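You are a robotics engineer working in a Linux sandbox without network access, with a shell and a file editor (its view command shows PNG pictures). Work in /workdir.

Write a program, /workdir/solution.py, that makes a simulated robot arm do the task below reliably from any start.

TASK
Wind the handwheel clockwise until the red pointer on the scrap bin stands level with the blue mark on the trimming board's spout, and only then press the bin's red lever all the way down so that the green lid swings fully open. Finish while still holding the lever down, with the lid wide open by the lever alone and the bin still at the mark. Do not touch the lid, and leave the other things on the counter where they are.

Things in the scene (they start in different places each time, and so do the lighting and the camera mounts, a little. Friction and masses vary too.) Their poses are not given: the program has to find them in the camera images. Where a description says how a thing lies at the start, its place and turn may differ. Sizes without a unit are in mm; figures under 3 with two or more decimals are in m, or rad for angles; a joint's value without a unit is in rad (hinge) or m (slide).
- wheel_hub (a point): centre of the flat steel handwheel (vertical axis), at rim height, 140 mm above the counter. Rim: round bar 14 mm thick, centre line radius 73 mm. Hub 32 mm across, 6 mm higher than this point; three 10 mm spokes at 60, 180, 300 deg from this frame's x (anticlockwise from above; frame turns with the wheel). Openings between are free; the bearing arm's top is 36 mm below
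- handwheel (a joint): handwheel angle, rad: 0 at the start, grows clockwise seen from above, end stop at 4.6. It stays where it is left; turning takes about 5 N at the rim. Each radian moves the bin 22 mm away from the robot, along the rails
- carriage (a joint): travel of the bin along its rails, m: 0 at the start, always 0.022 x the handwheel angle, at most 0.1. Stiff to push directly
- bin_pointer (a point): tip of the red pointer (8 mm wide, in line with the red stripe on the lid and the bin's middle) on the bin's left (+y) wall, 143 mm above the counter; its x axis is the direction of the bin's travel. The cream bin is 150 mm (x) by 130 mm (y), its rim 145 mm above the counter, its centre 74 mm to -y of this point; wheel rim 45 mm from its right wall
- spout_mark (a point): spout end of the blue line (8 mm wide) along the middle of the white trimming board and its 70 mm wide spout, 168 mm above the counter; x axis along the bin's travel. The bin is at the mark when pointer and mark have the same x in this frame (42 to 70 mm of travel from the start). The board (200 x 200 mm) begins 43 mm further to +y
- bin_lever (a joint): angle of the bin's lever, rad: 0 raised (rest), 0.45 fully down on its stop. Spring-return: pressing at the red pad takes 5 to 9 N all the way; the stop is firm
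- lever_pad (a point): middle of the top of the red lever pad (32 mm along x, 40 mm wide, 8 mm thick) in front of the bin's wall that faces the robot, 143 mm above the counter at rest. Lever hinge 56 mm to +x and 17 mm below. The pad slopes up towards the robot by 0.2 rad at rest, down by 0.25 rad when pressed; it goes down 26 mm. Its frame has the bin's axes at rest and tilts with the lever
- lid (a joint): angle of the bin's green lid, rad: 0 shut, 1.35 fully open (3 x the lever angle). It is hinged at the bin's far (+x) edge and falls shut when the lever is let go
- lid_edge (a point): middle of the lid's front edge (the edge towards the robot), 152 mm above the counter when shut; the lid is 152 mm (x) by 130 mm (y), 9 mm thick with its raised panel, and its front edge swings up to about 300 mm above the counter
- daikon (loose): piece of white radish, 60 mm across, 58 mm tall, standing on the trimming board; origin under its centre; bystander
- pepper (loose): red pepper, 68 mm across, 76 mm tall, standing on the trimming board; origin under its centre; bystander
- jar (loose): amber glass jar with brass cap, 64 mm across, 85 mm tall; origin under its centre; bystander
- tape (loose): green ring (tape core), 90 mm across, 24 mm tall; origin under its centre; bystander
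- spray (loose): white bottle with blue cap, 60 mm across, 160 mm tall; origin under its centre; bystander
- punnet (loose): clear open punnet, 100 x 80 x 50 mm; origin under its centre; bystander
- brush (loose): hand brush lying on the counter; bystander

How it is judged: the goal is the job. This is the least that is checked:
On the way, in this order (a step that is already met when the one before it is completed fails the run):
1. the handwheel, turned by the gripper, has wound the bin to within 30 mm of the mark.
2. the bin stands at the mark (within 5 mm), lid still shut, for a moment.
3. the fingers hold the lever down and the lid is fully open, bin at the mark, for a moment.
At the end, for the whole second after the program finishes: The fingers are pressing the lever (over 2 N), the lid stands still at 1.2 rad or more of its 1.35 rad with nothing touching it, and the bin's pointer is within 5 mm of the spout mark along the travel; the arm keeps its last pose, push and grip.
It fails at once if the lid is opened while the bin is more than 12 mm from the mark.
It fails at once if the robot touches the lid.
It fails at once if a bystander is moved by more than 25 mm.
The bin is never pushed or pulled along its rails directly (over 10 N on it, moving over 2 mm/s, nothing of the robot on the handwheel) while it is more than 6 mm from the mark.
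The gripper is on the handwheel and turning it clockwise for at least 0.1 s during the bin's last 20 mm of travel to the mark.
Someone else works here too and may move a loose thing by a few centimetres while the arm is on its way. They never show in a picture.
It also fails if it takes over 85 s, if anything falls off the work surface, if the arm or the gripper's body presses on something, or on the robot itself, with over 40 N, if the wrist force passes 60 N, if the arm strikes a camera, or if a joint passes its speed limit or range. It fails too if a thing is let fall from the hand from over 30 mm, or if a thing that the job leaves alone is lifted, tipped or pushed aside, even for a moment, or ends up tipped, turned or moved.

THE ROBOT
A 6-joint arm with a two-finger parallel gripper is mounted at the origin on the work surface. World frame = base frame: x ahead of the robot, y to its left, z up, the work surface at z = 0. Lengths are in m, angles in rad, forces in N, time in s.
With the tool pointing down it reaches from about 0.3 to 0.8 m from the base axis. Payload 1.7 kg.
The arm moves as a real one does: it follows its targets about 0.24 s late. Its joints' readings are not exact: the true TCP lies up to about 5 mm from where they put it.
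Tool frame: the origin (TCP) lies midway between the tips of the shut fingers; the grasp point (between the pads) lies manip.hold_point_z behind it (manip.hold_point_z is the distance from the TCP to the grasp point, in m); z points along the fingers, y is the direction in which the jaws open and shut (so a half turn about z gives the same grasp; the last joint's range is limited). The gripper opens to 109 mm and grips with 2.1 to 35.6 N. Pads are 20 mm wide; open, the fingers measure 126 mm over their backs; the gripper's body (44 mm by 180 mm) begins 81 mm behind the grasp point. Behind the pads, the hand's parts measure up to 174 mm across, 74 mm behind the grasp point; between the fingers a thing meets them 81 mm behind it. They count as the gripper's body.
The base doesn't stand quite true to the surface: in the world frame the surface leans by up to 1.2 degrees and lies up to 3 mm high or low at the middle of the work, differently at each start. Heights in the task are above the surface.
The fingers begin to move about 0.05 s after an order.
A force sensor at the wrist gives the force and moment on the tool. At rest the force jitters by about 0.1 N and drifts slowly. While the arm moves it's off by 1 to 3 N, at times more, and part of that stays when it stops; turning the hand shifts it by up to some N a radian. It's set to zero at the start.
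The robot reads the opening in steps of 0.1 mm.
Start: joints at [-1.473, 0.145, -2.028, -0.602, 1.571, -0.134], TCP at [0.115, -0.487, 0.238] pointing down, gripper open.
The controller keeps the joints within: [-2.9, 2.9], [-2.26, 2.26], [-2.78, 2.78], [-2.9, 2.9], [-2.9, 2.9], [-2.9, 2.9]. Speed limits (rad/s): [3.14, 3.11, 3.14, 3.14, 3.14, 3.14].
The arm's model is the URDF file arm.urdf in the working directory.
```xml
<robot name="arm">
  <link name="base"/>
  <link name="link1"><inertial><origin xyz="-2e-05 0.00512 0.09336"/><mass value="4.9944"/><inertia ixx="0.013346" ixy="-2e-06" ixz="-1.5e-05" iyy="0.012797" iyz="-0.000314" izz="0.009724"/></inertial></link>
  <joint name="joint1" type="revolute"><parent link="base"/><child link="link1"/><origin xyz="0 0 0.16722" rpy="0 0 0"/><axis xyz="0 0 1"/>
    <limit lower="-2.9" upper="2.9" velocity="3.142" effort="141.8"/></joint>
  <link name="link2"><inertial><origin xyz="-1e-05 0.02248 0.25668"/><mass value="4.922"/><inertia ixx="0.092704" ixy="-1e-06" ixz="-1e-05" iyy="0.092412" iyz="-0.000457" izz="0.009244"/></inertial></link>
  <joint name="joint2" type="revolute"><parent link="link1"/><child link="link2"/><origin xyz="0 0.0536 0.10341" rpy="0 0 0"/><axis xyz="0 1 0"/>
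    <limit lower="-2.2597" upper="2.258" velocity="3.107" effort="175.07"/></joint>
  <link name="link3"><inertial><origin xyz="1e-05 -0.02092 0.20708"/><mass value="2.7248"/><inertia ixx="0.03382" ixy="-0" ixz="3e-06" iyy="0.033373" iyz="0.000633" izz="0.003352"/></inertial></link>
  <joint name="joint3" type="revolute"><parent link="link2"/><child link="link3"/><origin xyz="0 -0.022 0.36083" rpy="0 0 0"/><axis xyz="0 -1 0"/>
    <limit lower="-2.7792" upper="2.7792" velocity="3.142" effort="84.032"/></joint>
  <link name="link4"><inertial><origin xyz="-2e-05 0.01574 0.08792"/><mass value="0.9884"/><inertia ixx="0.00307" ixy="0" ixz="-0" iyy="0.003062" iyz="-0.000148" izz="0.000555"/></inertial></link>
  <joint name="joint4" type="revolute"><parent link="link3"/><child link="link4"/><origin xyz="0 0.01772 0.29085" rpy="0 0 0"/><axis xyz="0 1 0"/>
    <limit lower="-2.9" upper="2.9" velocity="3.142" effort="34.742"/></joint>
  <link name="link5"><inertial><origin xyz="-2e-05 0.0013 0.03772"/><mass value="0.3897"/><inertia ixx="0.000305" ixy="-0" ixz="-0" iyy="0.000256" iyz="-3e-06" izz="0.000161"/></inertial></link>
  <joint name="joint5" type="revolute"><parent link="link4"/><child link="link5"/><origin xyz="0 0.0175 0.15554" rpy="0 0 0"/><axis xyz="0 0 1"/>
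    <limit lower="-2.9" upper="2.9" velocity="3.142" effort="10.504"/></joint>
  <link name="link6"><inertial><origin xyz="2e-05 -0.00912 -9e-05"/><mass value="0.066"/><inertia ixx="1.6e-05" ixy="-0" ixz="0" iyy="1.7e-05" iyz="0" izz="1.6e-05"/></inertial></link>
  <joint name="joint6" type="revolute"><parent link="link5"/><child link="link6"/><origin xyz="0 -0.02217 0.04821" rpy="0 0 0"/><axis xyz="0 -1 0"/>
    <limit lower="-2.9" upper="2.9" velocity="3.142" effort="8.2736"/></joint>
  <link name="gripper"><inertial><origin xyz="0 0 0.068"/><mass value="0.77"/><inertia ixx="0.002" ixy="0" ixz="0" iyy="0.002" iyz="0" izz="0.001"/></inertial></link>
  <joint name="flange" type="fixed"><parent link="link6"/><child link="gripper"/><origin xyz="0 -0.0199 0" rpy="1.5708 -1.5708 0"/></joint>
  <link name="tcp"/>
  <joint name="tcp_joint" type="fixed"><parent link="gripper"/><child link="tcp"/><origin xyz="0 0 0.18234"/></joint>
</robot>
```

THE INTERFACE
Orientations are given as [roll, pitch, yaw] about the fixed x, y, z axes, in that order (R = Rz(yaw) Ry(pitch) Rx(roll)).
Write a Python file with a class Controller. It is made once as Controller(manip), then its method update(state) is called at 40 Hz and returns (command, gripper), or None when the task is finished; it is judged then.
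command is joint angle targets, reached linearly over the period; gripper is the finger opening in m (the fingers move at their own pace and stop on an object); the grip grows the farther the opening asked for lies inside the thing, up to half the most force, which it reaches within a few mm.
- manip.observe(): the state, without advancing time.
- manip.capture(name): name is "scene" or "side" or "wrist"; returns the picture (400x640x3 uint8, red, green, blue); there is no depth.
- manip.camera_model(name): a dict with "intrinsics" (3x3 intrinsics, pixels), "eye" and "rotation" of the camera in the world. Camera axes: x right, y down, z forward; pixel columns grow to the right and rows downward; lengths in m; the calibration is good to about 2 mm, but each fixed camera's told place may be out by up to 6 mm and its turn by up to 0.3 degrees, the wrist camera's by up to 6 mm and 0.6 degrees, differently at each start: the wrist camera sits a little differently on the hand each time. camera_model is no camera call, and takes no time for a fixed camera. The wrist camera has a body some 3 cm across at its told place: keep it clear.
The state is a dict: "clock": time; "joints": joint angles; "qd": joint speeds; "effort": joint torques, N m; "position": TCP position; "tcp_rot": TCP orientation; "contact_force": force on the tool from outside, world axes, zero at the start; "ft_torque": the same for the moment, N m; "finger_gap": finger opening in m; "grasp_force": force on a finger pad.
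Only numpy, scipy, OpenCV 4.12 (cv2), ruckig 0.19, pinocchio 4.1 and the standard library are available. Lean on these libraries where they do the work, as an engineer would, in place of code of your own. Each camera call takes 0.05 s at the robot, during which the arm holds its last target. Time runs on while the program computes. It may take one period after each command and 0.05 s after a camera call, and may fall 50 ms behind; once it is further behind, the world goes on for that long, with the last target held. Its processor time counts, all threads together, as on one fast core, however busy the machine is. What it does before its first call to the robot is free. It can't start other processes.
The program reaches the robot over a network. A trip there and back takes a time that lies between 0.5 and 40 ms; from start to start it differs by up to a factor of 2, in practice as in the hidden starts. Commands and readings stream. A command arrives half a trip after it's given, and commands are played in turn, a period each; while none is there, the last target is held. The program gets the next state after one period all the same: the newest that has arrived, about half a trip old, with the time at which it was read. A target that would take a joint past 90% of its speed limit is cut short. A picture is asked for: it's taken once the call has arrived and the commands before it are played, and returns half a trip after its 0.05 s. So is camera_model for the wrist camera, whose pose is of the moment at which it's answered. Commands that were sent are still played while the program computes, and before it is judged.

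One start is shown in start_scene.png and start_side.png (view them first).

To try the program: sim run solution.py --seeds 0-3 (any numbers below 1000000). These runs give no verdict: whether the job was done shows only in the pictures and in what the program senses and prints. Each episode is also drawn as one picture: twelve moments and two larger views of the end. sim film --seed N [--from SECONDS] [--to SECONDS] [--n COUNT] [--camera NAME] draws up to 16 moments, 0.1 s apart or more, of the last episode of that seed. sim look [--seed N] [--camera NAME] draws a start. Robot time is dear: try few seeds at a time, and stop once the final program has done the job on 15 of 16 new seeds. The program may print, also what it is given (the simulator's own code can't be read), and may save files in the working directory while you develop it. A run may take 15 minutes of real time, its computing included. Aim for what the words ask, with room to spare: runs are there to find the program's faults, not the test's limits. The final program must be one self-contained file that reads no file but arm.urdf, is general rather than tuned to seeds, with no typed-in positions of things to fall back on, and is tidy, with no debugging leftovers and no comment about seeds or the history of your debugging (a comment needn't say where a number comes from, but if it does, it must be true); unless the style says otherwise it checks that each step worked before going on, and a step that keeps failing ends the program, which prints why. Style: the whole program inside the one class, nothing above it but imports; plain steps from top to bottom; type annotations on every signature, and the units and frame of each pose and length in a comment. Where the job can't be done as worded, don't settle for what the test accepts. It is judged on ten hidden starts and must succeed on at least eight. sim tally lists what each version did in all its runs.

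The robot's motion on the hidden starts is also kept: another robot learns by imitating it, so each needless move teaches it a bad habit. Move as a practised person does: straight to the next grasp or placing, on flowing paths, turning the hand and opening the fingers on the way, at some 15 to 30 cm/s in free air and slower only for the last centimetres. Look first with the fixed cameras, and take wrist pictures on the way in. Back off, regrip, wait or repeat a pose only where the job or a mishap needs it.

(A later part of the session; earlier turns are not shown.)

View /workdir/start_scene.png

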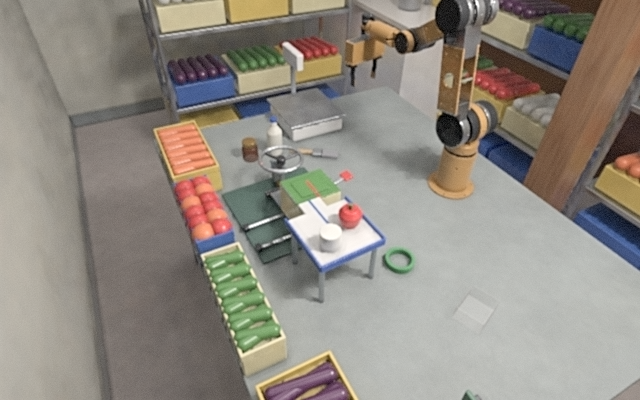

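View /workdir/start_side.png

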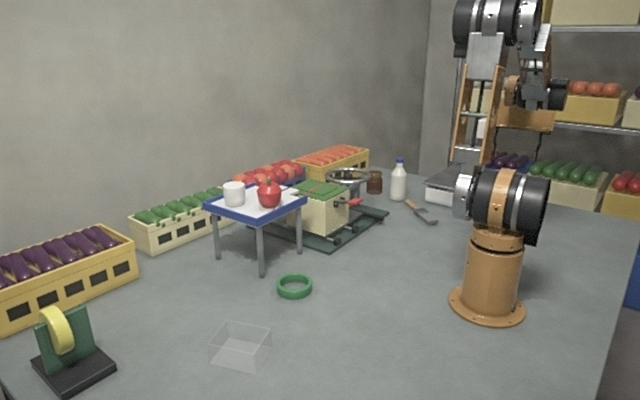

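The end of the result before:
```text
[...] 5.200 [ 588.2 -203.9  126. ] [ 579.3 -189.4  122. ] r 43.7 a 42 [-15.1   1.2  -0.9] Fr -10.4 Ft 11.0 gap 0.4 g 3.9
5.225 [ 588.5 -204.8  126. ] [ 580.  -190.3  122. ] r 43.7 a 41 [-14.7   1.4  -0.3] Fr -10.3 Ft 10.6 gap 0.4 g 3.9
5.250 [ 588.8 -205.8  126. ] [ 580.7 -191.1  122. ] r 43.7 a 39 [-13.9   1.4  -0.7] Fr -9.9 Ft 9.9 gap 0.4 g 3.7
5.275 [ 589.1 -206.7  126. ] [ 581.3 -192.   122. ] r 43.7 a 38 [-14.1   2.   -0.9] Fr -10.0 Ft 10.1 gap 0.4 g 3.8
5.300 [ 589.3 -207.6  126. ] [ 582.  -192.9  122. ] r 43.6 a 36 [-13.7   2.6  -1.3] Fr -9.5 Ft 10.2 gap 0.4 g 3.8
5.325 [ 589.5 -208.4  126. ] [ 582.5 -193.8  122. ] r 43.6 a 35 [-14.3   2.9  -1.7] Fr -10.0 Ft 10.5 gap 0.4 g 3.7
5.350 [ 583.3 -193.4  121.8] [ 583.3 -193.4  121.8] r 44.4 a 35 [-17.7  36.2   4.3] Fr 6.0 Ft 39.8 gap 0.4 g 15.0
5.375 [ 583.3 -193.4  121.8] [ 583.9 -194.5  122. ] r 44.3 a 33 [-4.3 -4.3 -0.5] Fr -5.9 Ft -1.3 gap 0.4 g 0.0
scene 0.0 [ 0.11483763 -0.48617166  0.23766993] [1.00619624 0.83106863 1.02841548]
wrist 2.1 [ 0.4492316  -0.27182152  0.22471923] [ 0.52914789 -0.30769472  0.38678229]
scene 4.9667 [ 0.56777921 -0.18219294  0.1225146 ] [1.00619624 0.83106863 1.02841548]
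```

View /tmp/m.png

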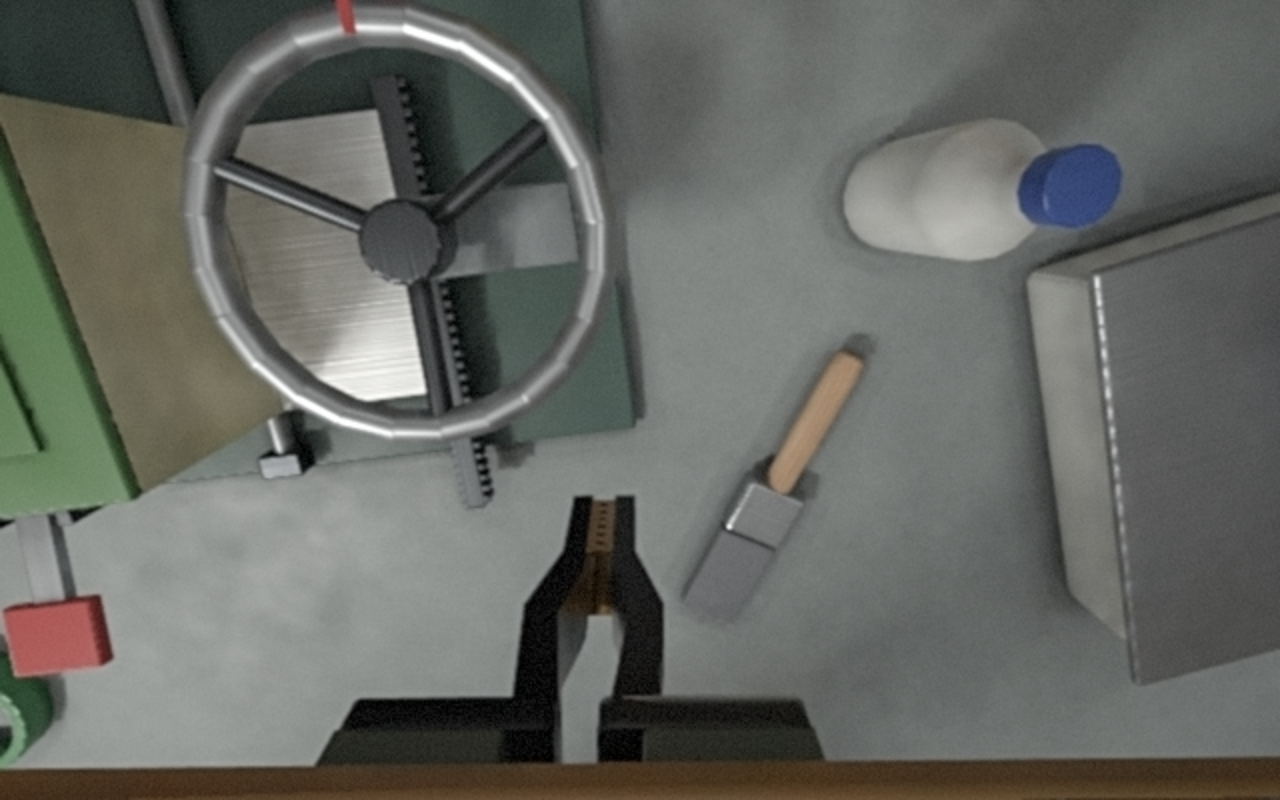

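```bash
cd /workdir; python3 - <<'E'
s=open('solution.py').read()
def rep(a,b):
    global s
    assert s.count(a)==1,a
    s=s.replace(a,b)
def block(a,b,new):
    global s
    i=s.index(a);j=s.index(b,i); s=s[:i]+new+s[j:]
block("    def enter_wheel","    def approach_lever",'''    def enter_wheel(self) -> Steps:
        """Dips the shut fingers into the wheel, just behind a spoke on the robot's side."""
        behind = self.STANDOFF + 0.16  # rad, leaves 7 mm between fingers and spoke
        self.add_line(self.at_height(self.on_sweep(self.yaw + np.pi + behind), self.CRUISE_Z), 0.28)
        yield from self.play(leave=0.1)
        self.hub, spoke = yield from self.look("wrist", self.find_wheel, "the handwheel")

        lowest = self.yaw + np.pi / 2  # this choice of spoke keeps the last joint within its range
        self.angle = lowest + (spoke - lowest) % self.SPOKE_PITCH + behind  # rad, of the fingers about the hub
        self.slack = behind - self.STANDOFF  # rad that they can go clockwise before they meet a spoke
        entry = self.on_sweep(self.angle)
        self.add_line(self.at_height(entry, self.CRUISE_Z), 0.2)
        yield from self.play(leave=0.5)
        self.add_line(self.at_height(entry, self.hub[2] + 0.02), 0.18)
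        yield from self.play(leave=0.35)
        self.add_line(entry, 0.07)
        yield from self.play(leave=0.15, limit=15.0)

    def wind_to_mark(self) -> Steps:
        """Sweeps the spoke round until the scene camera shows the stripe level with the mark."""
        free_play = self.SPOKE_PITCH - 2 * self.STANDOFF  # rad, from one spoke to the next
        for _ in range(self.TRIES):
            to_go = self.gap / self.TRAVEL_PER_RAD  # rad, clockwise
            end = self.angle - self.slack - to_go + (free_play if to_go < 0 else 0.0)
            self.slack = free_play if to_go < 0 else 0.0
            if to_go > 1.0:
                # Aim a little short, and settle the rest from a picture taken while slowing down.
                self.add_sweep(end + 0.2, 0.065)
                yield from self.play(leave=0.2)
                gap, tcp = yield from self.look("scene", self.find_gap, "the lid's stripe")
                x, y, _ = self.turn(self.angle).T @ (tcp - self.hub)
                print("mid", gap, self.angle + np.arctan2(y, x) - gap / self.TRAVEL_PER_RAD - end)
                end = self.angle + np.arctan2(y, x) - gap / self.TRAVEL_PER_RAD
            self.add_sweep(end, 0.04)
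            yield from self.play(leave=0.0)
            yield from self.settle()
            self.gap, _ = yield from self.look("scene", self.find_gap, "the lid's stripe")
            print("end", self.gap)
            if abs(self.gap) < 0.002:
                return
        raise RuntimeError("the wheel does not bring the bin to the mark")

    def leave_wheel(self) -> Steps:
        """Eases off the spoke and lifts the fingers out of the wheel."""
        self.add_sweep(self.angle + (-0.1 if self.slack else 0.1), 0.04)
        yield from self.play(leave=0.25)
        self.add_line(self.at_height(self.on_sweep(self.angle), self.CRUISE_Z), 0.2)
        yield from self.play(leave=0.5)

''')
block("    def on_sweep","    # ------------------------------------------------------------------ motion",'''    def on_sweep(self, angle: float) -> np.ndarray:
        """The pose inside the wheel at an angle (rad, anticlockwise) about the hub.

        The hand turns with the wheel, toed in so that its outer corner bears on the spoke.
        """
        tcp = self.hub + self.turn(angle) @ [self.SWEEP_RADIUS, 0.0, -self.SWEEP_DEPTH]
        return np.r_[tcp, angle - self.STANDOFF - np.pi / 2 - 0.1, 0.0]

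    @staticmethod
    def at_height(pose: np.ndarray, z: float) -> np.ndarray:
        """The same pose at another height z (m, world)."""
        return np.r_[pose[:2], z, pose[3:]]

''')
rep("    SPOKE_RADIUS = 0.005  # m\n","    STANDOFF = 0.37  # rad about the hub, from a spoke to the middle of fingers that touch it\n")
rep("""lambda part: np.r_[self.on_sweep(start + part * change), 0.0, 0.0],
                     abs""","lambda part: self.on_sweep(start + part * change), abs")
block("    def play(","    def settle",'''    def play(self, leave: float, limit: float = 35.0) -> Steps:
        """Plays the plan but for its last leave (s); gives up if the force stays over limit (N)."""
        while len(self.plan) > round(leave / self.PERIOD):
            if np.linalg.norm(self.force) > limit:
                self.plan, self.pose[:3] = self.plan[:0], self.state["position"]
                yield self.command()
                raise RuntimeError("the hand has run into something")
            yield self.command()

''')
rep("        self.state = state\n","        self.state = state\n        self.readings.append(state[\"contact_force\"])\n        self.force = np.median(self.readings, axis=0)\n")
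rep("        self.steps = self.job()","        self.readings = deque(maxlen=3)  # N, world\n        self.force = np.zeros(3)  # N, world: their median\n        self.steps = self.job()")
rep("from collections.abc","from collections import deque\nfrom collections.abc")
rep("0.2 * np.linalg.norm(change[3:])","0.14 * np.linalg.norm(change[3:])")
rep("""0.25)
        yield from self.play(leave=0.25)""","""0.25)
        yield from self.play(leave=0.15)""")
open('solution.py','w').write(s)
E
python3 mkdev.py; sim run dev.py --seeds 0;  python3 lg.py 1.0062 2.9 20 2
```

```text
seed 0: ran (15.31 s)
  peaks (forces smoothed over 0.04 s; joint_speed as a share of its limit): {'wrist_N': 27.0, 'joint_speed': 0.5}
  printed:
    wheel (13+6j) 1.008 0.6585355678312541 0.6408591334912086 59.08502724705803
    mid 0.01388421832218548 0.05583787480933888
    end 0.0029124305746028962
    end 0.0003237671522780361
    pads [(array([0.00555876, 0.01154278, 0.        ]), np.float64(-0.045423141868500494))] (array([ 0.63686535, -0.04239447,  0.15693926]), np.float64(-0.21072424477567603)) (array([0.66246032, 0.07385335, 0.16993926]), np.float64(-0.21524806383656298)) -0.19347022313444548
    wrist gap 0.0027669942705205756
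    pad [ 0.49785728 -0.01766382  0.14493926]
    Done: lever held down, lid open, bin 2.8 mm from the mark.
    key 1.0062 t 14.0
seed 0 drawn, picture: /workdir/pics/film_14_0.png
1 run
[ 544.4 -223.3  141.9] -0.19347022313444548
2.917 [ 502.7 -237.1  161.5] [ 502.  -239.9  196.4] r 45.6 a -159 [-1.6 -5.8 -0.1] Fr 3.6 Ft 4.8 gap 0.4 g 0.0
2.967 [ 502.7 -237.1  156.4] [ 502.7 -239.2  189.7] r 44.7 a -159 [-2.2 -5.6  0.4] Fr 4.0 Ft 4.4 gap 0.4 g 0.0
3.017 [ 502.7 -237.1  152.1] [ 503.1 -238.8  183.1] r 44.1 a -159 [-2.9 -7.2  0.4] Fr 5.3 Ft 5.7 gap 0.4 g 0.0
3.067 [ 502.7 -237.1  148.5] [ 503.4 -238.5  176.8] r 43.7 a -160 [-2.2 -5.7 -0.1] Fr 4.0 Ft 4.6 gap 0.4 g 0.0
3.117 [ 502.7 -237.1  144.9] [ 503.6 -238.4  170.9] r 43.5 a -160 [-2.2 -6.  -0.6] Fr 4.1 Ft 4.8 gap 0.4 g 0.0
3.167 [ 502.7 -237.1  141.4] [ 503.8 -238.2  165.4] r 43.3 a -160 [-2.7 -6.  -0.7] Fr 4.6 Ft 4.7 gap 0.4 g 0.0
3.217 [ 502.7 -237.1  137.9] [ 503.8 -238.2  160.3] r 43.2 a -160 [-2.7 -6.5  0.3] Fr 4.8 Ft 5.2 gap 0.4 g 0.0
3.267 [ 502.7 -237.1  134.5] [ 503.9 -238.1  155.8] r 43.2 a -160 [-2.4 -6.   0.4] Fr 4.3 Ft 4.8 gap 0.4 g 0.0
3.317 [ 502.7 -237.1  131.4] [ 503.9 -238.1  151.7] r 43.1 a -160 [-2.3 -6.8 -0.2] Fr 4.4 Ft 5.6 gap 0.4 g 0.0
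3.367 [ 502.7 -237.1  129.3] [ 503.8 -238.   147.7] r 43.2 a -160 [-2.8 -6.9 -0.1] Fr 5.0 Ft 5.5 gap 0.4 g 0.0
3.417 [ 502.6 -237.1  128.2] [ 503.6 -237.8  143.8] r 43.4 a -160 [-3.2 -6.1  0. ] Fr 5.1 Ft 4.7 gap 0.4 g 0.0
3.467 [ 502.5 -236.5  128. ] [ 503.4 -237.6  140.1] r 43.5 a -161 [-3.  -5.6  0.1] Fr 4.7 Ft 4.3 gap 0.4 g 0.0
3.517 [ 502.  -235.   127.9] [ 503.1 -237.5  136.7] r 43.7 a -161 [-2.5 -5.6 -0.6] Fr 4.2 Ft 4.5 gap 0.4 g 0.0
3.567 [ 501.4 -232.5  127.9] [ 502.9 -237.3  133.9] r 43.8 a -161 [-2.7 -6.6 -0.3] Fr 4.7 Ft 5.4 gap 0.4 g 0.0
3.617 [ 500.9 -229.4  127.9] [ 502.7 -237.   131.8] r 43.9 a -162 [-2.8 -6.5 -1.1] Fr 4.7 Ft 5.3 gap 0.4 g 0.0
3.667 [ 500.5 -226.2  127.9] [ 502.5 -236.5  130.4] r 44.0 a -163 [-2.8 -6.2 -0.4] Fr 4.6 Ft 5.0 gap 0.4 g 0.0
3.717 [ 500.4 -222.9  127.9] [ 502.2 -235.4  129.5] r 43.9 a -164 [-2.9 -6.3 -0.5] Fr 4.5 Ft 5.3 gap 0.4 g 0.0
3.767 [ 500.6 -219.7  127.9] [ 501.9 -233.9  128.9] r 43.8 a -166 [-2.6 -6.6  0.3] Fr 4.2 Ft 5.8 gap 0.4 g 0.0
3.817 [ 501.  -216.5  127.9] [ 501.5 -231.7  127.8] r 43.8 a -169 [-1.8 -6.1 -0. ] Fr 3.0 Ft 5.7 gap 0.4 g 0.0
3.867 [ 501.6 -213.3  127.9] [ 500.9 -229.6  126.9] r 43.9 a -172 [ -3.3 -12.9   2.8] Fr 5.2 Ft 12.3 gap 0.4 g 3.9
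3.917 [ 502.4 -210.1  127.9] [ 500.8 -228.8  127. ] r 44.0 a -173 [ -8.3 -15.5   4.3] Fr 10.2 Ft 14.3 gap 0.4 g 5.4
3.967 [ 503.5 -207.1  127.9] [ 500.5 -226.5  126.7] r 44.0 a -176 [-10.9 -14.    7.3] Fr 11.9 Ft 13.1 gap 0.4 g 5.0
4.017 [ 504.8 -204.1  127.9] [ 500.5 -223.8  126.6] r 43.9 a -179 [-13.5 -12.4   9.7] Fr 13.6 Ft 12.3 gap 0.4 g 5.4
4.067 [ 506.4 -201.2  127.9] [ 500.7 -220.7  126.5] r 43.8 a 177 [-14.6 -12.3  11.3] Fr 13.9 Ft 13.2 gap 0.4 g 5.4
4.117 [ 508.1 -198.5  127.9] [ 501.1 -217.6  126.5] r 43.7 a 172 [-14.5 -12.2  10.3] Fr 12.8 Ft 14.0 gap 0.4 g 5.5
4.167 [ 510.  -195.9  127.9] [ 501.8 -214.3  126.4] r 43.6 a 168 [-15.6 -11.1  10.1] Fr 13.0 Ft 14.1 gap 0.4 g 5.4
4.217 [ 512.1 -193.4  127.9] [ 502.8 -211.2  126.3] r 43.4 a 164 [-15.2  -9.7  11.2] Fr 11.9 Ft 13.6 gap 0.4 g 5.4
4.267 [ 514.4 -191.1  127.9] [ 504.  -208.   126.2] r 43.2 a 159 [-16.2  -8.2  11.4] Fr 12.2 Ft 13.4 gap 0.4 g 5.4
4.317 [ 516.9 -189.   127.9] [ 505.2 -204.9  126.2] r 43.3 a 155 [-15.7  -6.9  11.3] Fr 11.3 Ft 12.9 gap 0.4 g 5.3
4.367 [ 519.5 -187.   127.9] [ 506.5 -201.9  126.3] r 43.5 a 151 [-13.8  -8.1  10.5] Fr 8.1 Ft 13.8 gap 0.4 g 5.0
4.417 [ 522.2 -185.3  127.9] [ 508.  -199.2  126.5] r 43.7 a 147 [-12.6  -9.2   8.9] Fr 5.4 Ft 14.6 gap 0.4 g 5.0
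4.467 [ 525.1 -183.8  127.9] [ 509.9 -196.7  127.2] r 43.6 a 142 [-12.2  -7.7   2.6] Fr 4.9 Ft 13.6 gap 0.4 g 4.8
4.517 [ 528.1 -182.4  127.9] [ 511.9 -194.3  127.4] r 43.5 a 138 [-12.5  -8.    0.5] Fr 4.0 Ft 14.2 gap 0.4 g 4.9
4.567 [ 531.1 -181.3  127.9] [ 514.1 -192.1  127.3] r 43.5 a 134 [-12.   -7.6   1.7] Fr 2.9 Ft 13.9 gap 0.4 g 4.8
4.617 [ 534.3 -180.5  127.9] [ 516.6 -190.   127.2] r 43.4 a 130 [-13.2  -6.7   3. ] Fr 3.3 Ft 14.4 gap 0.4 g 4.8
4.667 [ 537.5 -179.8  127.9] [ 519.3 -188.2  127.2] r 43.2 a 126 [-13.3  -6.    2.9] Fr 2.9 Ft 14.3 gap 0.4 g 4.9
4.717 [ 540.7 -179.4  127.9] [ 522.1 -186.5  127.2] r 43.1 a 121 [-13.5  -5.    4. ] Fr 2.7 Ft 14.2 gap 0.4 g 4.8
4.767 [ 543.9 -179.3  127.9] [ 525.  -185.   127.2] r 42.9 a 117 [-14.2  -4.9   4.3] Fr 2.0 Ft 14.9 gap 0.4 g 4.8
4.817 [ 547.2 -179.4  127.9] [ 528.  -183.7  127.2] r 42.8 a 113 [-13.2  -3.8   3.8] Fr 1.5 Ft 13.6 gap 0.4 g 4.8
4.867 [ 550.4 -179.7  127.9] [ 531.1 -182.7  127.2] r 42.7 a 108 [-13.   -3.6   4.5] Fr 0.7 Ft 13.5 gap 0.4 g 4.7
4.917 [ 553.6 -180.3  127.9] [ 534.2 -182.   127.2] r 42.6 a 104 [-12.6  -2.5   4.8] Fr 0.6 Ft 12.8 gap 0.4 g 4.7
4.967 [ 556.8 -181.   127.9] [ 537.4 -181.4  127.1] r 42.4 a 100 [-13.   -2.3   5.1] Fr -0.1 Ft 13.2 gap 0.4 g 4.7
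5.017 [ 559.8 -182.1  127.9] [ 540.6 -181.1  127.1] r 42.3 a 95 [-12.7  -2.2   4.6] Fr -1.1 Ft 12.8 gap 0.4 g 4.6
5.067 [ 562.8 -183.3  127.9] [ 543.8 -181.1  127.1] r 42.2 a 91 [-13.   -2.    3.9] Fr -1.8 Ft 13.0 gap 0.4 g 4.6
5.117 [ 565.7 -184.8  127.9] [ 547.  -181.3  127.1] r 42.1 a 87 [-14.   -1.1   4.7] Fr -1.9 Ft 13.9 gap 0.4 g 4.5
5.167 [ 568.5 -186.5  127.9] [ 550.1 -181.7  127. ] r 42.0 a 82 [-13.9  -2.2   4.7] Fr -4.0 Ft 13.5 gap 0.4 g 4.5
5.217 [ 571.2 -188.3  127.9] [ 553.2 -182.3  127. ] r 41.9 a 78 [-12.4  -1.1   5.9] Fr -3.7 Ft 11.9 gap 0.4 g 4.5
5.267 [ 573.7 -190.4  127.9] [ 556.2 -183.2  127. ] r 41.8 a 74 [-12.7  -0.9   5.8] Fr -4.5 Ft 11.9 gap 0.4 g 4.4
5.317 [ 576.  -192.7  127.9] [ 559.2 -184.3  126.9] r 41.7 a 69 [-13.2   0.3   4.7] Fr -4.3 Ft 12.4 gap 0.4 g 4.4
5.367 [ 578.2 -195.1  127.9] [ 562.1 -185.5  126.9] r 41.7 a 65 [-13.4   0.8   5.9] Fr -4.9 Ft 12.5 gap 0.4 g 4.2
5.417 [ 580.1 -197.5  127.9] [ 564.9 -186.7  126.7] r 41.9 a 61 [-13.8   1.8   4.3] Fr -5.2 Ft 12.9 gap 0.4 g 4.2
5.525 [ 581.5 -199.6  127.9] [ 570.6 -189.1  126.2] r 43.0 a 53 [-11.7   2.2   4.7] Fr -5.3 Ft 10.7 gap 0.4 g 3.8
5.575 [ 582.5 -201.2  127.9] [ 572.9 -190.1  125.9] r 43.8 a 49 [-11.    2.8   3.5] Fr -5.0 Ft 10.2 gap 0.4 g 3.6
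5.625 [ 583.4 -202.8  127.9] [ 574.8 -191.   125.7] r 44.3 a 47 [-11.6   3.7   3.5] Fr -5.3 Ft 11.0 gap 0.4 g 3.9
5.675 [ 584.1 -204.3  127.9] [ 576.4 -192.2  125.6] r 44.6 a 44 [-10.6   3.8   4.1] Fr -5.0 Ft 10.1 gap 0.4 g 3.8
5.725 [ 584.8 -205.7  127.9] [ 577.8 -193.6  125.6] r 44.7 a 42 [-9.6  3.7  4.1] Fr -4.7 Ft 9.1 gap 0.4 g 3.7
5.775 [ 585.1 -206.6  127.9] [ 579.  -195.1  125.6] r 44.7 a 39 [-10.    4.1   3.2] Fr -5.2 Ft 9.5 gap 0.4 g 3.7
5.825 [ 585.2 -206.8  127.9] [ 580.2 -196.4  125.6] r 44.7 a 37 [-9.1  4.5  2.7] Fr -4.6 Ft 9.1 gap 0.4 g 3.7
5.875 [ 585.2 -206.8  127.9] [ 581.2 -197.8  125.5] r 44.7 a 35 [-8.4  4.6  3.1] Fr -4.3 Ft 8.6 gap 0.4 g 3.6
5.925 [ 585.2 -206.8  127.9] [ 582.  -199.1  125.5] r 44.7 a 33 [-8.1  5.   3.3] Fr -4.1 Ft 8.6 gap 0.4 g 3.5
5.975 [ 585.2 -206.8  127.9] [ 582.6 -200.1  125.5] r 44.7 a 31 [-8.1  4.9  3.2] Fr -4.4 Ft 8.5 gap 0.4 g 3.4
6.025 [ 585.2 -206.8  127.9] [ 583.1 -200.8  125.5] r 44.8 a 30 [-7.9  5.9  2.5] Fr -3.9 Ft 9.1 gap 0.4 g 3.4
6.075 [ 585.2 -206.8  127.9] [ 583.4 -201.3  125.5] r 44.7 a 29 [-7.7  5.8  2.3] Fr -3.8 Ft 8.9 gap 0.4 g 3.3
6.125 [ 585.2 -206.8  127.9] [ 583.6 -201.6  125.5] r 44.8 a 29 [-7.7  5.7  2. ] Fr -4.0 Ft 8.7 gap 0.4 g 3.3
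6.175 [ 585.2 -206.8  127.9] [ 583.7 -201.8  125.5] r 44.8 a 29 [-7.6  5.6  2.4] Fr -4.0 Ft 8.5 gap 0.4 g 3.3
6.225 [ 585.2 -206.8  127.9] [ 583.8 -201.9  125.5] r 44.8 a 29 [-7.6  5.1  1.9] Fr -4.2 Ft 8.1 gap 0.4 g 3.3
6.275 [ 585.2 -206.8  127.9] [ 583.8 -202.   125.5] r 44.8 a 28 [-7.5  5.5  1.9] Fr -4.0 Ft 8.4 gap 0.4 g 3.3
6.325 [ 585.2 -206.8  127.9] [ 583.9 -202.1  125.5] r 44.8 a 28 [-7.5  5.4  2.1] Fr -4.1 Ft 8.3 gap 0.4 g 3.3
6.375 [ 585.2 -206.8  127.9] [ 583.9 -202.1  125.5] r 44.8 a 28 [-7.2  5.7  1.7] Fr -3.6 Ft 8.4 gap 0.4 g 3.3
6.483 [ 585.3 -207.   127.9] [ 583.9 -202.1  125.5] r 44.8 a 28 [-7.5  5.6  2. ] Fr -3.9 Ft 8.5 gap 0.4 g 3.3
6.533 [ 585.7 -207.9  127.9] [ 583.9 -202.1  125.5] r 44.8 a 28 [-7.4  5.5  2.1] Fr -4.0 Ft 8.3 gap 0.4 g 3.3
6.583 [ 586.2 -209.3  127.9] [ 583.9 -202.2  125.5] r 44.8 a 28 [-7.4  5.7  2.1] Fr -3.9 Ft 8.5 gap 0.4 g 3.3
6.633 [ 586.6 -210.8  127.9] [ 584.  -202.2  125.5] r 44.8 a 28 [-7.5  6.   2.1] Fr -3.8 Ft 8.8 gap 0.4 g 3.4
6.683 [ 586.9 -211.9  127.9] [ 584.1 -202.4  125.5] r 44.9 a 28 [-6.9  6.1  2.1] Fr -3.3 Ft 8.6 gap 0.4 g 3.4
6.733 [ 587.  -212.3  127.9] [ 584.4 -202.9  125.5] r 44.8 a 27 [-7.3  6.1  2. ] Fr -3.7 Ft 8.8 gap 0.4 g 3.6
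6.783 [ 587.  -212.3  127.9] [ 584.7 -203.6  125.5] r 44.8 a 26 [-7.4  6.1  1.7] Fr -4.0 Ft 8.8 gap 0.4 g 3.6
6.833 [ 587.  -212.3  127.9] [ 585.1 -204.5  125.5] r 44.8 a 25 [-6.4  6.2  1.7] Fr -3.2 Ft 8.3 gap 0.4 g 3.5
6.883 [ 587.  -212.3  127.9] [ 585.4 -205.3  125.5] r 44.7 a 24 [-5.8  6.5  2.2] Fr -2.7 Ft 8.3 gap 0.4 g 3.5
6.933 [ 587.  -212.3  127.9] [ 585.6 -205.9  125.5] r 44.7 a 23 [-5.9  6.4  2.1] Fr -2.9 Ft 8.2 gap 0.4 g 3.4
6.983 [ 587.  -212.3  127.9] [ 585.8 -206.4  125.5] r 44.7 a 22 [-5.9  6.4  1.8] Fr -3.1 Ft 8.1 gap 0.4 g 3.4
7.033 [ 587.  -212.3  127.9] [ 585.9 -206.7  125.5] r 44.7 a 22 [-5.4  5.7  1.3] Fr -2.9 Ft 7.4 gap 0.4 g 3.4
7.083 [ 587.  -212.3  127.9] [ 586.  -206.8  125.5] r 44.7 a 22 [-5.5  6.3  1.3] Fr -2.8 Ft 7.9 gap 0.4 g 3.4
7.133 [ 587.  -212.3  127.9] [ 586.  -207.   125.5] r 44.7 a 21 [-5.8  6.6  1.6] Fr -3.0 Ft 8.2 gap 0.4 g 3.4
7.183 [ 587.  -212.3  127.9] [ 586.1 -207.   125.5] r 44.7 a 21 [-5.7  6.7  1.6] Fr -2.9 Ft 8.3 gap 0.4 g 3.4
7.233 [ 587.  -212.3  127.9] [ 586.1 -207.1  125.5] r 44.7 a 21 [-5.3  6.8  1.3] Fr -2.5 Ft 8.2 gap 0.4 g 3.4
7.283 [ 587.  -212.3  127.9] [ 586.1 -207.1  125.5] r 44.7 a 21 [-5.2  6.6  1.3] Fr -2.4 Ft 8.1 gap 0.4 g 3.4
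7.392 [ 587.  -212.2  127.9] [ 586.1 -207.1  125.5] r 44.7 a 21 [-5.3  6.4  1.4] Fr -2.7 Ft 7.9 gap 0.4 g 3.4
7.442 [ 586.9 -211.7  127.9] [ 586.1 -207.1  125.5] r 44.7 a 21 [-5.4  6.4  1.1] Fr -2.7 Ft 7.9 gap 0.4 g 3.4
7.492 [ 586.5 -210.5  128. ] [ 586.1 -207.1  125.5] r 44.7 a 21 [-5.3  6.4  1.2] Fr -2.6 Ft 7.9 gap 0.4 g 3.4
7.542 [ 586.1 -209.3  128.6] [ 586.1 -207.2  125.5] r 44.7 a 21 [-5.2  6.7  1.3] Fr -2.4 Ft 8.1 gap 0.4 g 3.4
7.592 [ 585.8 -208.4  130.2] [ 586.1 -207.1  125.5] r 44.7 a 21 [-5.4  6.3  1. ] Fr -2.8 Ft 7.8 gap 0.4 g 3.3
7.642 [ 585.7 -208.1  133.2] [ 586.1 -207.2  125.5] r 44.7 a 21 [-6.1  6.   1.1] Fr -3.5 Ft 7.8 gap 0.4 g 3.1
7.692 [ 585.7 -208.1  137.7] [ 586.1 -207.2  125.5] r 44.7 a 21 [-5.1  5.4  0.8] Fr -2.8 Ft 6.8 gap 0.4 g 2.7
7.742 [ 585.7 -208.1  143.7] [ 586.1 -207.2  125.5] r 44.7 a 21 [-4.2  4.8  0.4] Fr -2.2 Ft 6.0 gap 0.4 g 2.3
7.792 [ 585.7 -208.1  151.2] [ 585.8 -207.1  125.7] r 44.4 a 21 [-1.7  2.9 -0.8] Fr -0.6 Ft 3.3 gap 0.4 g 1.3
7.842 [ 585.7 -208.1  159.9] [ 585.2 -206.8  126.8] r 43.9 a 22 [ 1.6  0.3 -0.7] Fr 1.5 Ft -0.3 gap 0.4 g 0.2
7.892 [ 585.7 -208.1  169.4] [ 584.4 -206.5  129.3] r 43.4 a 23 [ 1.3  0.2 -0.7] Fr 1.3 Ft -0.3 gap 0.4 g 0.0
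7.942 [ 585.7 -208.   179. ] [ 584.3 -206.4  134.2] r 43.3 a 23 [ 0.4 -0.1 -0.6] Fr 0.4 Ft -0.2 gap 0.4 g 0.0
7.992 [ 585.4 -207.5  188.5] [ 584.8 -206.7  141.2] r 43.6 a 22 [ 0.  -0.8 -0.8] Fr -0.3 Ft -0.8 gap 0.4 g 0.0
8.042 [ 584.7 -206.2  197.1] [ 585.4 -207.   149.2] r 44.1 a 22 [ 1.1  0.  -0.7] Fr 1.0 Ft -0.3 gap 0.4 g 0.0
8.092 [ 583.4 -203.6  204.6] [ 585.7 -207.1  157.5] r 44.3 a 21 [0.8 0.2 0.1] Fr 0.8 Ft -0.1 gap 0.4 g 0.0
8.142 [ 581.3 -199.8  210.5] [ 585.8 -207.2  166.1] r 44.4 a 21 [ 0.3 -0.6 -0.2] Fr 0.1 Ft -0.6 gap 0.4 g 0.0
8.192 [ 578.6 -194.7  214.9] [ 585.6 -207.2  174.8] r 44.2 a 21 [1.  0.2 0.1] Fr 1.0 Ft -0.2 gap 0.4 g 0.0
8.242 [ 575.3 -188.4  217.9] [ 585.  -206.9  183.2] r 43.7 a 22 [ 1.1 -0.7  0.2] Fr 0.8 Ft -1.0 gap 0.4 g 0.0
8.292 [ 571.2 -180.7  219.4] [ 584.  -205.5  191.1] r 43.4 a 24 [ 1.7 -0.9 -0.2] Fr 1.2 Ft -1.5 gap 0.4 g 0.0
8.342 [ 566.5 -171.8  219.9] [ 583.  -203.2  198.6] r 43.5 a 28 [ 0.2 -1.2  0.1] Fr -0.3 Ft -1.2 gap 0.4 g 0.0
8.392 [ 561.2 -161.9  220. ] [ 582.5 -200.1  206.3] r 44.6 a 31 [ 1.  -0.9  1.1] Fr 0.4 Ft -1.3 gap 0.4 g 0.0
8.442 [ 555.7 -151.5  220. ] [ 580.6 -195.5  211.9] r 45.6 a 38 [ 0.5 -1.3  0.9] Fr -0.4 Ft -1.3 gap 0.4 g 0.0
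8.492 [ 550.1 -140.9  220. ] [ 576.3 -188.9  214.3] r 46.9 a 47 [ 0.2 -0.1  0.5] Fr 0.1 Ft -0.2 gap 0.4 g 0.0
8.542 [ 544.4 -130.3  220. ] [ 571.9 -181.2  215.8] r 50.2 a 57 [ 0.4 -0.2 -0.5] Fr 0.0 Ft -0.5 gap 0.4 g 0.0
8.592 [ 538.8 -119.6  220. ] [ 567.6 -172.9  217.2] r 55.5 a 65 [ 0.3 -0.5 -1. ] Fr -0.3 Ft -0.5 gap 0.4 g 0.0
8.642 [ 533.2 -109.   220. ] [ 563.1 -163.8  218.2] r 62.4 a 73 [-0.  -1.8 -0.4] Fr -1.7 Ft -0.5 gap 0.4 g 0.0
8.692 [527.6 -98.4 220. ] [ 558.2 -154.1  218.9] r 70.5 a 79 [-0.5 -0.5 -0.4] Fr -0.6 Ft 0.4 gap 0.4 g 0.0
8.742 [521.9 -87.8 220. ] [ 553.2 -144.1  219.4] r 79.7 a 84 [0.4 0.1 0.1] Fr 0.1 Ft -0.4 gap 0.4 g 0.0
8.792 [516.3 -77.3 220. ] [ 548.  -133.8  219.7] r 89.6 a 88 [ 0.2  0.2 -0.6] Fr 0.2 Ft -0.2 gap 0.4 g 0.0
8.842 [511.  -67.2 220. ] [ 542.7 -123.4  219.9] r 99.9 a 91 [-1.7  0.2 -1.1] Fr 0.3 Ft 1.7 gap 0.4 g 0.0
8.892 [506.1 -57.9 220. ] [ 537.3 -112.9  220. ] r 110.6 a 94 [-1.9 -1.  -0.6] Fr -0.9 Ft 2.0 gap 0.4 g 0.0
8.942 [501.8 -49.9 220. ] [ 531.7 -102.7  220. ] r 121.3 a 96 [-3.2 -0.8 -0.8] Fr -0.4 Ft 3.3 gap 0.4 g 0.0
8.992 [498.2 -43.1 220. ] [526.2 -92.5 220. ] r 132.1 a 98 [-2.4 -1.2  0.7] Fr -0.8 Ft 2.6 gap 0.4 g 0.0
9.042 [495.3 -37.6 220. ] [520.8 -82.4 220. ] r 142.8 a 100 [-2.9 -0.5  0.2] Fr -0.1 Ft 2.9 gap 0.4 g 0.0
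9.092 [493.1 -33.4 220. ] [515.7 -72.9 219.9] r 153.1 a 101 [-3.4 -1.1 -0. ] Fr -0.4 Ft 3.6 gap 0.4 g 0.0
9.142 [491.5 -30.5 220. ] [510.9 -64.2 219.8] r 162.6 a 102 [-2.1 -0.5 -0.1] Fr -0.0 Ft 2.2 gap 0.4 g 0.0
9.192 [490.7 -28.8 220. ] [506.6 -56.4 219.8] r 171.1 a 103 [-2.7 -1.8 -0.9] Fr -1.2 Ft 3.1 gap 0.4 g 0.0
9.300 [490.4 -27.9 219.7] [499.1 -43.4 219.8] r 185.5 a 104 [-3.5 -1.  -1.3] Fr -0.1 Ft 3.6 gap 0.4 g 0.0
9.350 [491.  -26.9 218.7] [496.8 -39.3 219.8] r 190.1 a 105 [-2.7 -0.9 -1.2] Fr -0.2 Ft 2.9 gap 0.4 g 0.0
9.400 [492.2 -25.3 216.4] [495.1 -36.3 219.9] r 193.4 a 105 [-4.2 -1.3 -0.3] Fr -0.2 Ft 4.4 gap 0.4 g 0.0
9.450 [493.7 -23.2 212.7] [493.9 -33.9 220. ] r 196.0 a 105 [-3.4 -1.1 -0.5] Fr -0.2 Ft 3.6 gap 0.4 g 0.0
9.500 [495.3 -21.  207.4] [493.3 -32.  219.9] r 198.0 a 105 [-3.4 -1.2 -1.4] Fr -0.3 Ft 3.6 gap 0.4 g 0.0
9.550 [496.7 -19.2 201. ] [493.2 -30.2 220.4] r 199.7 a 105 [-3.5 -1.4 -0.9] Fr -0.5 Ft 3.7 gap 0.4 g 0.0
9.600 [497.5 -18.1 193.7] [493.9 -28.4 220.3] r 201.3 a 105 [-3.1 -1.9  0.5] Fr -1.1 Ft 3.4 gap 0.4 g 0.0
9.650 [497.8 -17.7 186.3] [494.8 -26.4 218.5] r 203.0 a 104 [-3.1 -2.2  0.1] Fr -1.4 Ft 3.6 gap 0.4 g 0.0
9.700 [497.9 -17.7 179. ] [495.7 -24.4 214.6] r 204.7 a 104 [-3.1 -1.3 -0.6] Fr -0.5 Ft 3.4 gap 0.4 g 0.0
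9.750 [497.9 -17.7 172.4] [496.7 -22.6 209.5] r 206.3 a 103 [-3.5 -1.8 -0.5] Fr -0.9 Ft 3.8 gap 0.4 g 0.0
9.800 [497.9 -17.7 166.6] [497.6 -21.1 203.6] r 207.6 a 103 [-3.1 -1.  -0.2] Fr -0.3 Ft 3.3 gap 0.4 g 0.0
9.850 [497.9 -17.7 161.3] [498.2 -19.9 197.1] r 208.5 a 103 [-3.3 -1.2 -0.1] Fr -0.4 Ft 3.4 gap 0.4 g 0.0
9.900 [497.9 -17.7 156.8] [498.6 -19.2 190.3] r 209.2 a 103 [-3.9 -0.8 -0.9] Fr 0.0 Ft 4.0 gap 0.4 g 0.0
9.950 [497.9 -17.7 153.3] [498.8 -18.6 183.6] r 209.7 a 103 [-3.6 -1.1 -1.2] Fr -0.3 Ft 3.7 gap 0.4 g 0.0
10.000 [497.9 -17.7 150.5] [498.9 -18.3 177.2] r 210.0 a 103 [-3.5 -0.7 -1.5] Fr 0.1 Ft 3.6 gap 0.4 g 0.0
10.050 [497.9 -17.7 148. ] [498.9 -18.  171.3] r 210.2 a 103 [-3.4 -0.3 -1.1] Fr 0.5 Ft 3.4 gap 0.4 g 0.0
10.100 [497.9 -17.7 145.5] [498.9 -17.9 166.1] r 210.4 a 103 [-2.8 -1.1 -0.5] Fr -0.5 Ft 3.0 gap 0.4 g 0.0
10.150 [497.9 -17.7 143. ] [498.8 -17.8 161.5] r 210.5 a 103 [-3.  -0.6 -1.3] Fr 0.0 Ft 3.1 gap 0.4 g 0.0
10.200 [497.9 -17.7 140.5] [498.8 -17.7 157.6] r 210.6 a 103 [-3.7 -1.1 -1.4] Fr -0.3 Ft 3.9 gap 0.4 g 0.0
10.250 [497.9 -17.7 138. ] [498.8 -17.7 154.3] r 210.6 a 103 [-4.  -1.2 -0.7] Fr -0.3 Ft 4.2 gap 0.4 g 0.0
10.300 [497.9 -17.7 135.5] [499.2 -17.7 151.9] r 210.5 a 102 [-8.5 -0.5  7.7] Fr 1.3 Ft 8.4 gap 0.4 g 3.2
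10.350 [497.9 -17.7 133. ] [499.4 -17.7 149.6] r 210.4 a 102 [-10.9  -0.6   8.8] Fr 1.8 Ft 10.8 gap 0.4 g 4.2
10.400 [497.9 -17.7 130.8] [499.3 -17.7 146.9] r 210.5 a 102 [-10.1   0.3   7.7] Fr 2.4 Ft 9.9 gap 0.4 g 3.6
10.450 [497.9 -17.7 129.6] [499.1 -17.6 144.1] r 210.6 a 102 [-11.3   0.7   7.4] Fr 3.2 Ft 10.9 gap 0.4 g 4.0
10.500 [497.9 -17.7 129.1] [499.  -17.5 141.4] r 210.7 a 102 [-11.1   0.2   7.8] Fr 2.6 Ft 10.8 gap 0.4 g 3.9
10.550 [497.9 -17.7 128.8] [498.8 -17.5 138.6] r 210.8 a 103 [-11.3   0.4   7.3] Fr 2.8 Ft 10.9 gap 0.4 g 3.9
10.600 [497.9 -17.7 128.6] [498.6 -17.4 136.2] r 210.9 a 103 [-9.8  0.2  6.3] Fr 2.3 Ft 9.5 gap 0.4 g 3.6
10.650 [497.9 -17.7 128.3] [498.5 -17.4 134.3] r 210.9 a 103 [-9.3  0.1  6.1] Fr 2.1 Ft 9.0 gap 0.4 g 3.5
10.700 [497.9 -17.7 128.1] [498.5 -17.4 132.8] r 211.0 a 103 [-8.8  0.4  5.9] Fr 2.3 Ft 8.5 gap 0.4 g 3.5
10.750 [497.9 -17.7 127.8] [498.5 -17.4 131.9] r 211.0 a 103 [-9.6  0.4  5.7] Fr 2.5 Ft 9.3 gap 0.4 g 3.4
10.800 [497.9 -17.7 127.6] [498.6 -17.4 131.2] r 211.0 a 103 [-9.6  0.4  5.5] Fr 2.5 Ft 9.3 gap 0.4 g 3.4
10.850 [497.9 -17.7 127.3] [498.6 -17.4 130.7] r 211.0 a 103 [-9.7  0.6  5.5] Fr 2.7 Ft 9.3 gap 0.4 g 3.4
10.900 [497.9 -17.7 127.1] [498.6 -17.4 130.3] r 211.0 a 103 [-9.4  0.7  5.6] Fr 2.7 Ft 9.0 gap 0.4 g 3.4
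10.950 [497.9 -17.7 126.8] [498.6 -17.4 130. ] r 210.9 a 103 [-9.4  0.6  5.3] Fr 2.7 Ft 9.0 gap 0.4 g 3.4
11.000 [497.9 -17.7 126.6] [498.6 -17.4 129.7] r 211.0 a 103 [-9.2  0.7  4.9] Fr 2.7 Ft 8.8 gap 0.4 g 3.4
11.050 [497.9 -17.7 126.3] [498.6 -17.4 129.4] r 210.9 a 103 [-9.1  0.7  5.1] Fr 2.7 Ft 8.8 gap 0.4 g 3.4
11.100 [497.9 -17.7 126.1] [498.7 -17.4 129.2] r 210.9 a 103 [-9.4  0.3  5. ] Fr 2.3 Ft 9.1 gap 0.4 g 3.4
11.150 [497.9 -17.7 125.8] [498.7 -17.4 128.9] r 210.9 a 103 [-9.5  0.6  4.8] Fr 2.6 Ft 9.1 gap 0.4 g 3.4
11.200 [497.9 -17.7 125.6] [498.7 -17.4 128.7] r 210.9 a 103 [-9.4  0.7  4.8] Fr 2.7 Ft 9.0 gap 0.4 g 3.4
11.250 [497.9 -17.7 125.3] [498.7 -17.4 128.4] r 210.9 a 103 [-9.3  0.5  4.9] Fr 2.5 Ft 9.0 gap 0.4 g 3.4
11.300 [497.9 -17.7 125.1] [498.7 -17.4 128.2] r 210.9 a 103 [-9.4  0.4  4.9] Fr 2.4 Ft 9.1 gap 0.4 g 3.4
11.350 [497.9 -17.7 124.8] [498.7 -17.4 127.9] r 210.9 a 103 [-9.4  0.6  4.8] Fr 2.6 Ft 9.0 gap 0.4 g 3.4
11.400 [497.9 -17.7 124.6] [498.7 -17.4 127.7] r 210.9 a 103 [-9.2  0.5  5. ] Fr 2.5 Ft 8.9 gap 0.4 g 3.4
11.450 [497.9 -17.7 124.3] [498.8 -17.4 127.5] r 210.9 a 103 [-9.1  0.6  4.6] Fr 2.5 Ft 8.7 gap 0.4 g 3.4
11.500 [497.9 -17.7 124.1] [498.8 -17.4 127.2] r 210.9 a 102 [-9.   0.7  4.4] Fr 2.6 Ft 8.6 gap 0.4 g 3.4
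11.550 [497.9 -17.7 123.8] [498.8 -17.4 127. ] r 210.9 a 102 [-8.6  0.8  4.8] Fr 2.7 Ft 8.2 gap 0.4 g 3.4
11.600 [497.9 -17.7 123.6] [498.8 -17.4 126.8] r 210.9 a 102 [-8.8  0.7  4.9] Fr 2.6 Ft 8.4 gap 0.4 g 3.4
11.650 [497.9 -17.7 123.3] [498.8 -17.4 126.5] r 210.9 a 102 [-8.5  0.8  5.1] Fr 2.6 Ft 8.1 gap 0.4 g 3.3
11.700 [497.9 -17.7 123.1] [498.9 -17.4 126.3] r 210.9 a 102 [-8.4  0.6  4.8] Fr 2.4 Ft 8.1 gap 0.4 g 3.3
11.750 [497.9 -17.7 122.8] [498.9 -17.4 126.1] r 210.9 a 102 [-8.1  0.3  5. ] Fr 2.1 Ft 7.8 gap 0.4 g 3.3
11.800 [497.9 -17.7 122.6] [498.9 -17.4 125.9] r 210.9 a 102 [-7.9  0.7  5. ] Fr 2.4 Ft 7.5 gap 0.4 g 3.3
11.850 [497.9 -17.7 122.3] [498.9 -17.4 125.6] r 210.8 a 102 [-8.   0.5  4.9] Fr 2.2 Ft 7.7 gap 0.4 g 3.3
11.900 [497.9 -17.7 122.1] [499.  -17.4 125.4] r 210.8 a 102 [-7.5  0.5  4.7] Fr 2.1 Ft 7.2 gap 0.4 g 3.3
11.950 [497.9 -17.7 121.8] [499.  -17.4 125.2] r 210.8 a 102 [-7.2  0.6  4.6] Fr 2.1 Ft 6.9 gap 0.4 g 3.3
12.000 [497.9 -17.7 121.6] [499.  -17.4 124.9] r 210.8 a 102 [-7.4  0.5  4.7] Fr 2.1 Ft 7.1 gap 0.4 g 3.3
12.050 [497.9 -17.7 121.3] [499.  -17.4 124.7] r 210.8 a 102 [-7.5  0.6  4.6] Fr 2.2 Ft 7.2 gap 0.4 g 3.3
12.100 [497.9 -17.7 121.1] [499.1 -17.4 124.5] r 210.8 a 102 [-7.4  0.5  4.7] Fr 2.1 Ft 7.1 gap 0.4 g 3.3
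12.150 [497.9 -17.7 120.8] [499.1 -17.4 124.3] r 210.8 a 102 [-7.1  0.6  4.9] Fr 2.1 Ft 6.8 gap 0.4 g 3.4
12.200 [497.9 -17.7 120.6] [499.1 -17.4 124.1] r 210.8 a 102 [-7.3  0.6  5.2] Fr 2.1 Ft 7.0 gap 0.4 g 3.4
12.250 [497.9 -17.7 120.3] [499.1 -17.4 123.8] r 210.8 a 102 [-7.6  0.9  5.4] Fr 2.5 Ft 7.3 gap 0.4 g 3.6
12.300 [497.9 -17.7 120.1] [499.2 -17.4 123.7] r 210.8 a 102 [-11.1   1.4   8.4] Fr 3.8 Ft 10.5 gap 0.4 g 5.6
12.350 [497.9 -17.7 119.8] [499.2 -17.4 123.7] r 210.8 a 102 [-12.4   1.6  10.4] Fr 4.2 Ft 11.7 gap 0.4 g 6.6
12.400 [497.9 -17.7 119.6] [499.2 -17.4 123.6] r 210.8 a 102 [-14.3   1.9  12.2] Fr 4.9 Ft 13.6 gap 0.4 g 7.7
12.450 [497.9 -17.7 119.3] [499.3 -17.4 123.6] r 210.7 a 102 [-16.    2.1  14.1] Fr 5.4 Ft 15.1 gap 0.4 g 8.8
12.500 [497.9 -17.7 119.2] [499.3 -17.4 123.5] r 210.7 a 102 [-17.3   2.4  16. ] Fr 6.1 Ft 16.3 gap 0.4 g 9.9
12.550 [497.9 -17.7 119.2] [499.3 -17.4 123.4] r 210.7 a 102 [-19.1   2.7  17.9] Fr 6.7 Ft 18.1 gap 0.4 g 11.0
12.600 [497.9 -17.7 119.2] [499.3 -17.4 123.4] r 210.7 a 102 [-19.7   2.9  19.3] Fr 7.0 Ft 18.6 gap 0.4 g 11.8
12.650 [497.9 -17.7 119.2] [499.4 -17.5 123.4] r 210.7 a 102 [-19.5   2.7  19.6] Fr 6.8 Ft 18.4 gap 0.4 g 11.9
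12.700 [497.9 -17.7 119.2] [499.5 -17.5 123.4] r 210.6 a 102 [-19.4   2.6  19.8] Fr 6.7 Ft 18.4 gap 0.4 g 12.1
12.750 [497.9 -17.7 119.2] [499.6 -17.5 123.4] r 210.6 a 102 [-19.6   2.6  20.3] Fr 6.7 Ft 18.6 gap 0.4 g 12.2
12.800 [497.9 -17.7 119.2] [499.6 -17.5 123.4] r 210.6 a 102 [-19.4   2.8  20.4] Fr 6.8 Ft 18.3 gap 0.4 g 12.3
12.850 [497.9 -17.7 119.2] [499.7 -17.5 123.4] r 210.6 a 102 [-19.4   2.6  20.4] Fr 6.7 Ft 18.4 gap 0.4 g 12.3
12.900 [497.9 -17.7 119.2] [499.7 -17.5 123.4] r 210.6 a 102 [-19.3   2.7  20.5] Fr 6.8 Ft 18.3 gap 0.4 g 12.3
12.950 [497.9 -17.7 119.2] [499.7 -17.5 123.4] r 210.6 a 102 [-19.5   2.6  20.4] Fr 6.6 Ft 18.5 gap 0.4 g 12.4
13.000 [497.9 -17.7 119.2] [499.7 -17.5 123.3] r 210.6 a 102 [-19.3   2.5  20.4] Fr 6.5 Ft 18.3 gap 0.4 g 12.4
13.050 [497.9 -17.7 119.2] [499.7 -17.5 123.3] r 210.6 a 102 [-19.3   2.5  20.5] Fr 6.5 Ft 18.3 gap 0.4 g 12.4
13.100 [497.9 -17.7 119.2] [499.7 -17.5 123.3] r 210.6 a 102 [-19.3   2.6  20.4] Fr 6.6 Ft 18.3 gap 0.4 g 12.4
13.150 [497.9 -17.7 119.2] [499.7 -17.5 123.4] r 210.6 a 102 [-19.2   2.5  20.5] Fr 6.5 Ft 18.2 gap 0.4 g 12.4
13.200 [497.9 -17.7 119.2] [499.7 -17.5 123.3] r 210.6 a 102 [-19.2   2.6  20.6] Fr 6.6 Ft 18.2 gap 0.4 g 12.4
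13.250 [497.9 -17.7 119.2] [499.7 -17.5 123.4] r 210.6 a 102 [-19.3   2.5  20.6] Fr 6.5 Ft 18.3 gap 0.4 g 12.4
13.300 [497.9 -17.7 119.2] [499.7 -17.5 123.3] r 210.6 a 102 [-19.3   2.4  20.3] Fr 6.4 Ft 18.4 gap 0.4 g 12.4
13.350 [497.9 -17.7 119.2] [499.7 -17.5 123.4] r 210.6 a 102 [-19.3   2.5  20.6] Fr 6.5 Ft 18.3 gap 0.4 g 12.4
13.400 [497.9 -17.7 119.2] [499.7 -17.5 123.4] r 210.6 a 102 [-19.4   2.5  20.6] Fr 6.6 Ft 18.4 gap 0.4 g 12.4
13.450 [497.9 -17.7 119.2] [499.7 -17.5 123.4] r 210.6 a 102 [-19.4   2.5  20.6] Fr 6.6 Ft 18.4 gap 0.4 g 12.4
13.500 [497.9 -17.7 119.2] [499.7 -17.5 123.4] r 210.6 a 102 [-19.3   2.5  20.5] Fr 6.5 Ft 18.3 gap 0.4 g 12.4
13.550 [497.9 -17.7 119.2] [499.7 -17.5 123.4] r 210.6 a 102 [-19.3   2.5  20.5] Fr 6.5 Ft 18.3 gap 0.4 g 12.4
13.600 [497.9 -17.7 119.2] [499.7 -17.5 123.3] r 210.6 a 102 [-19.4   2.5  20.6] Fr 6.5 Ft 18.5 gap 0.4 g 12.4
13.650 [497.9 -17.7 119.2] [499.7 -17.5 123.4] r 210.6 a 102 [-19.3   2.7  20.5] Fr 6.7 Ft 18.3 gap 0.4 g 12.4
13.700 [497.9 -17.7 119.2] [499.7 -17.5 123.3] r 210.6 a 102 [-19.2   2.5  20.5] Fr 6.6 Ft 18.3 gap 0.4 g 12.4
13.750 [497.9 -17.7 119.2] [499.7 -17.5 123.3] r 210.6 a 102 [-19.5   2.5  20.6] Fr 6.6 Ft 18.5 gap 0.4 g 12.4
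13.800 [497.9 -17.7 119.2] [499.7 -17.5 123.3] r 210.6 a 102 [-19.4   2.5  20.5] Fr 6.5 Ft 18.5 gap 0.4 g 12.4
13.850 [497.9 -17.7 119.2] [499.7 -17.5 123.4] r 210.6 a 102 [-19.3   2.5  20.5] Fr 6.6 Ft 18.3 gap 0.4 g 12.4
13.900 [497.9 -17.7 119.2] [499.7 -17.5 123.4] r 210.6 a 102 [-19.4   2.5  20.6] Fr 6.5 Ft 18.4 gap 0.4 g 12.4
13.950 [497.9 -17.7 119.2] [499.7 -17.5 123.4] r 210.6 a 102 [-19.4   2.6  20.6] Fr 6.7 Ft 18.4 gap 0.4 g 12.4
14.000 [497.9 -17.7 119.2] [499.7 -17.5 123.4] r 210.6 a 102 [-19.2   2.6  20.5] Fr 6.6 Ft 18.2 gap 0.4 g 12.4
```

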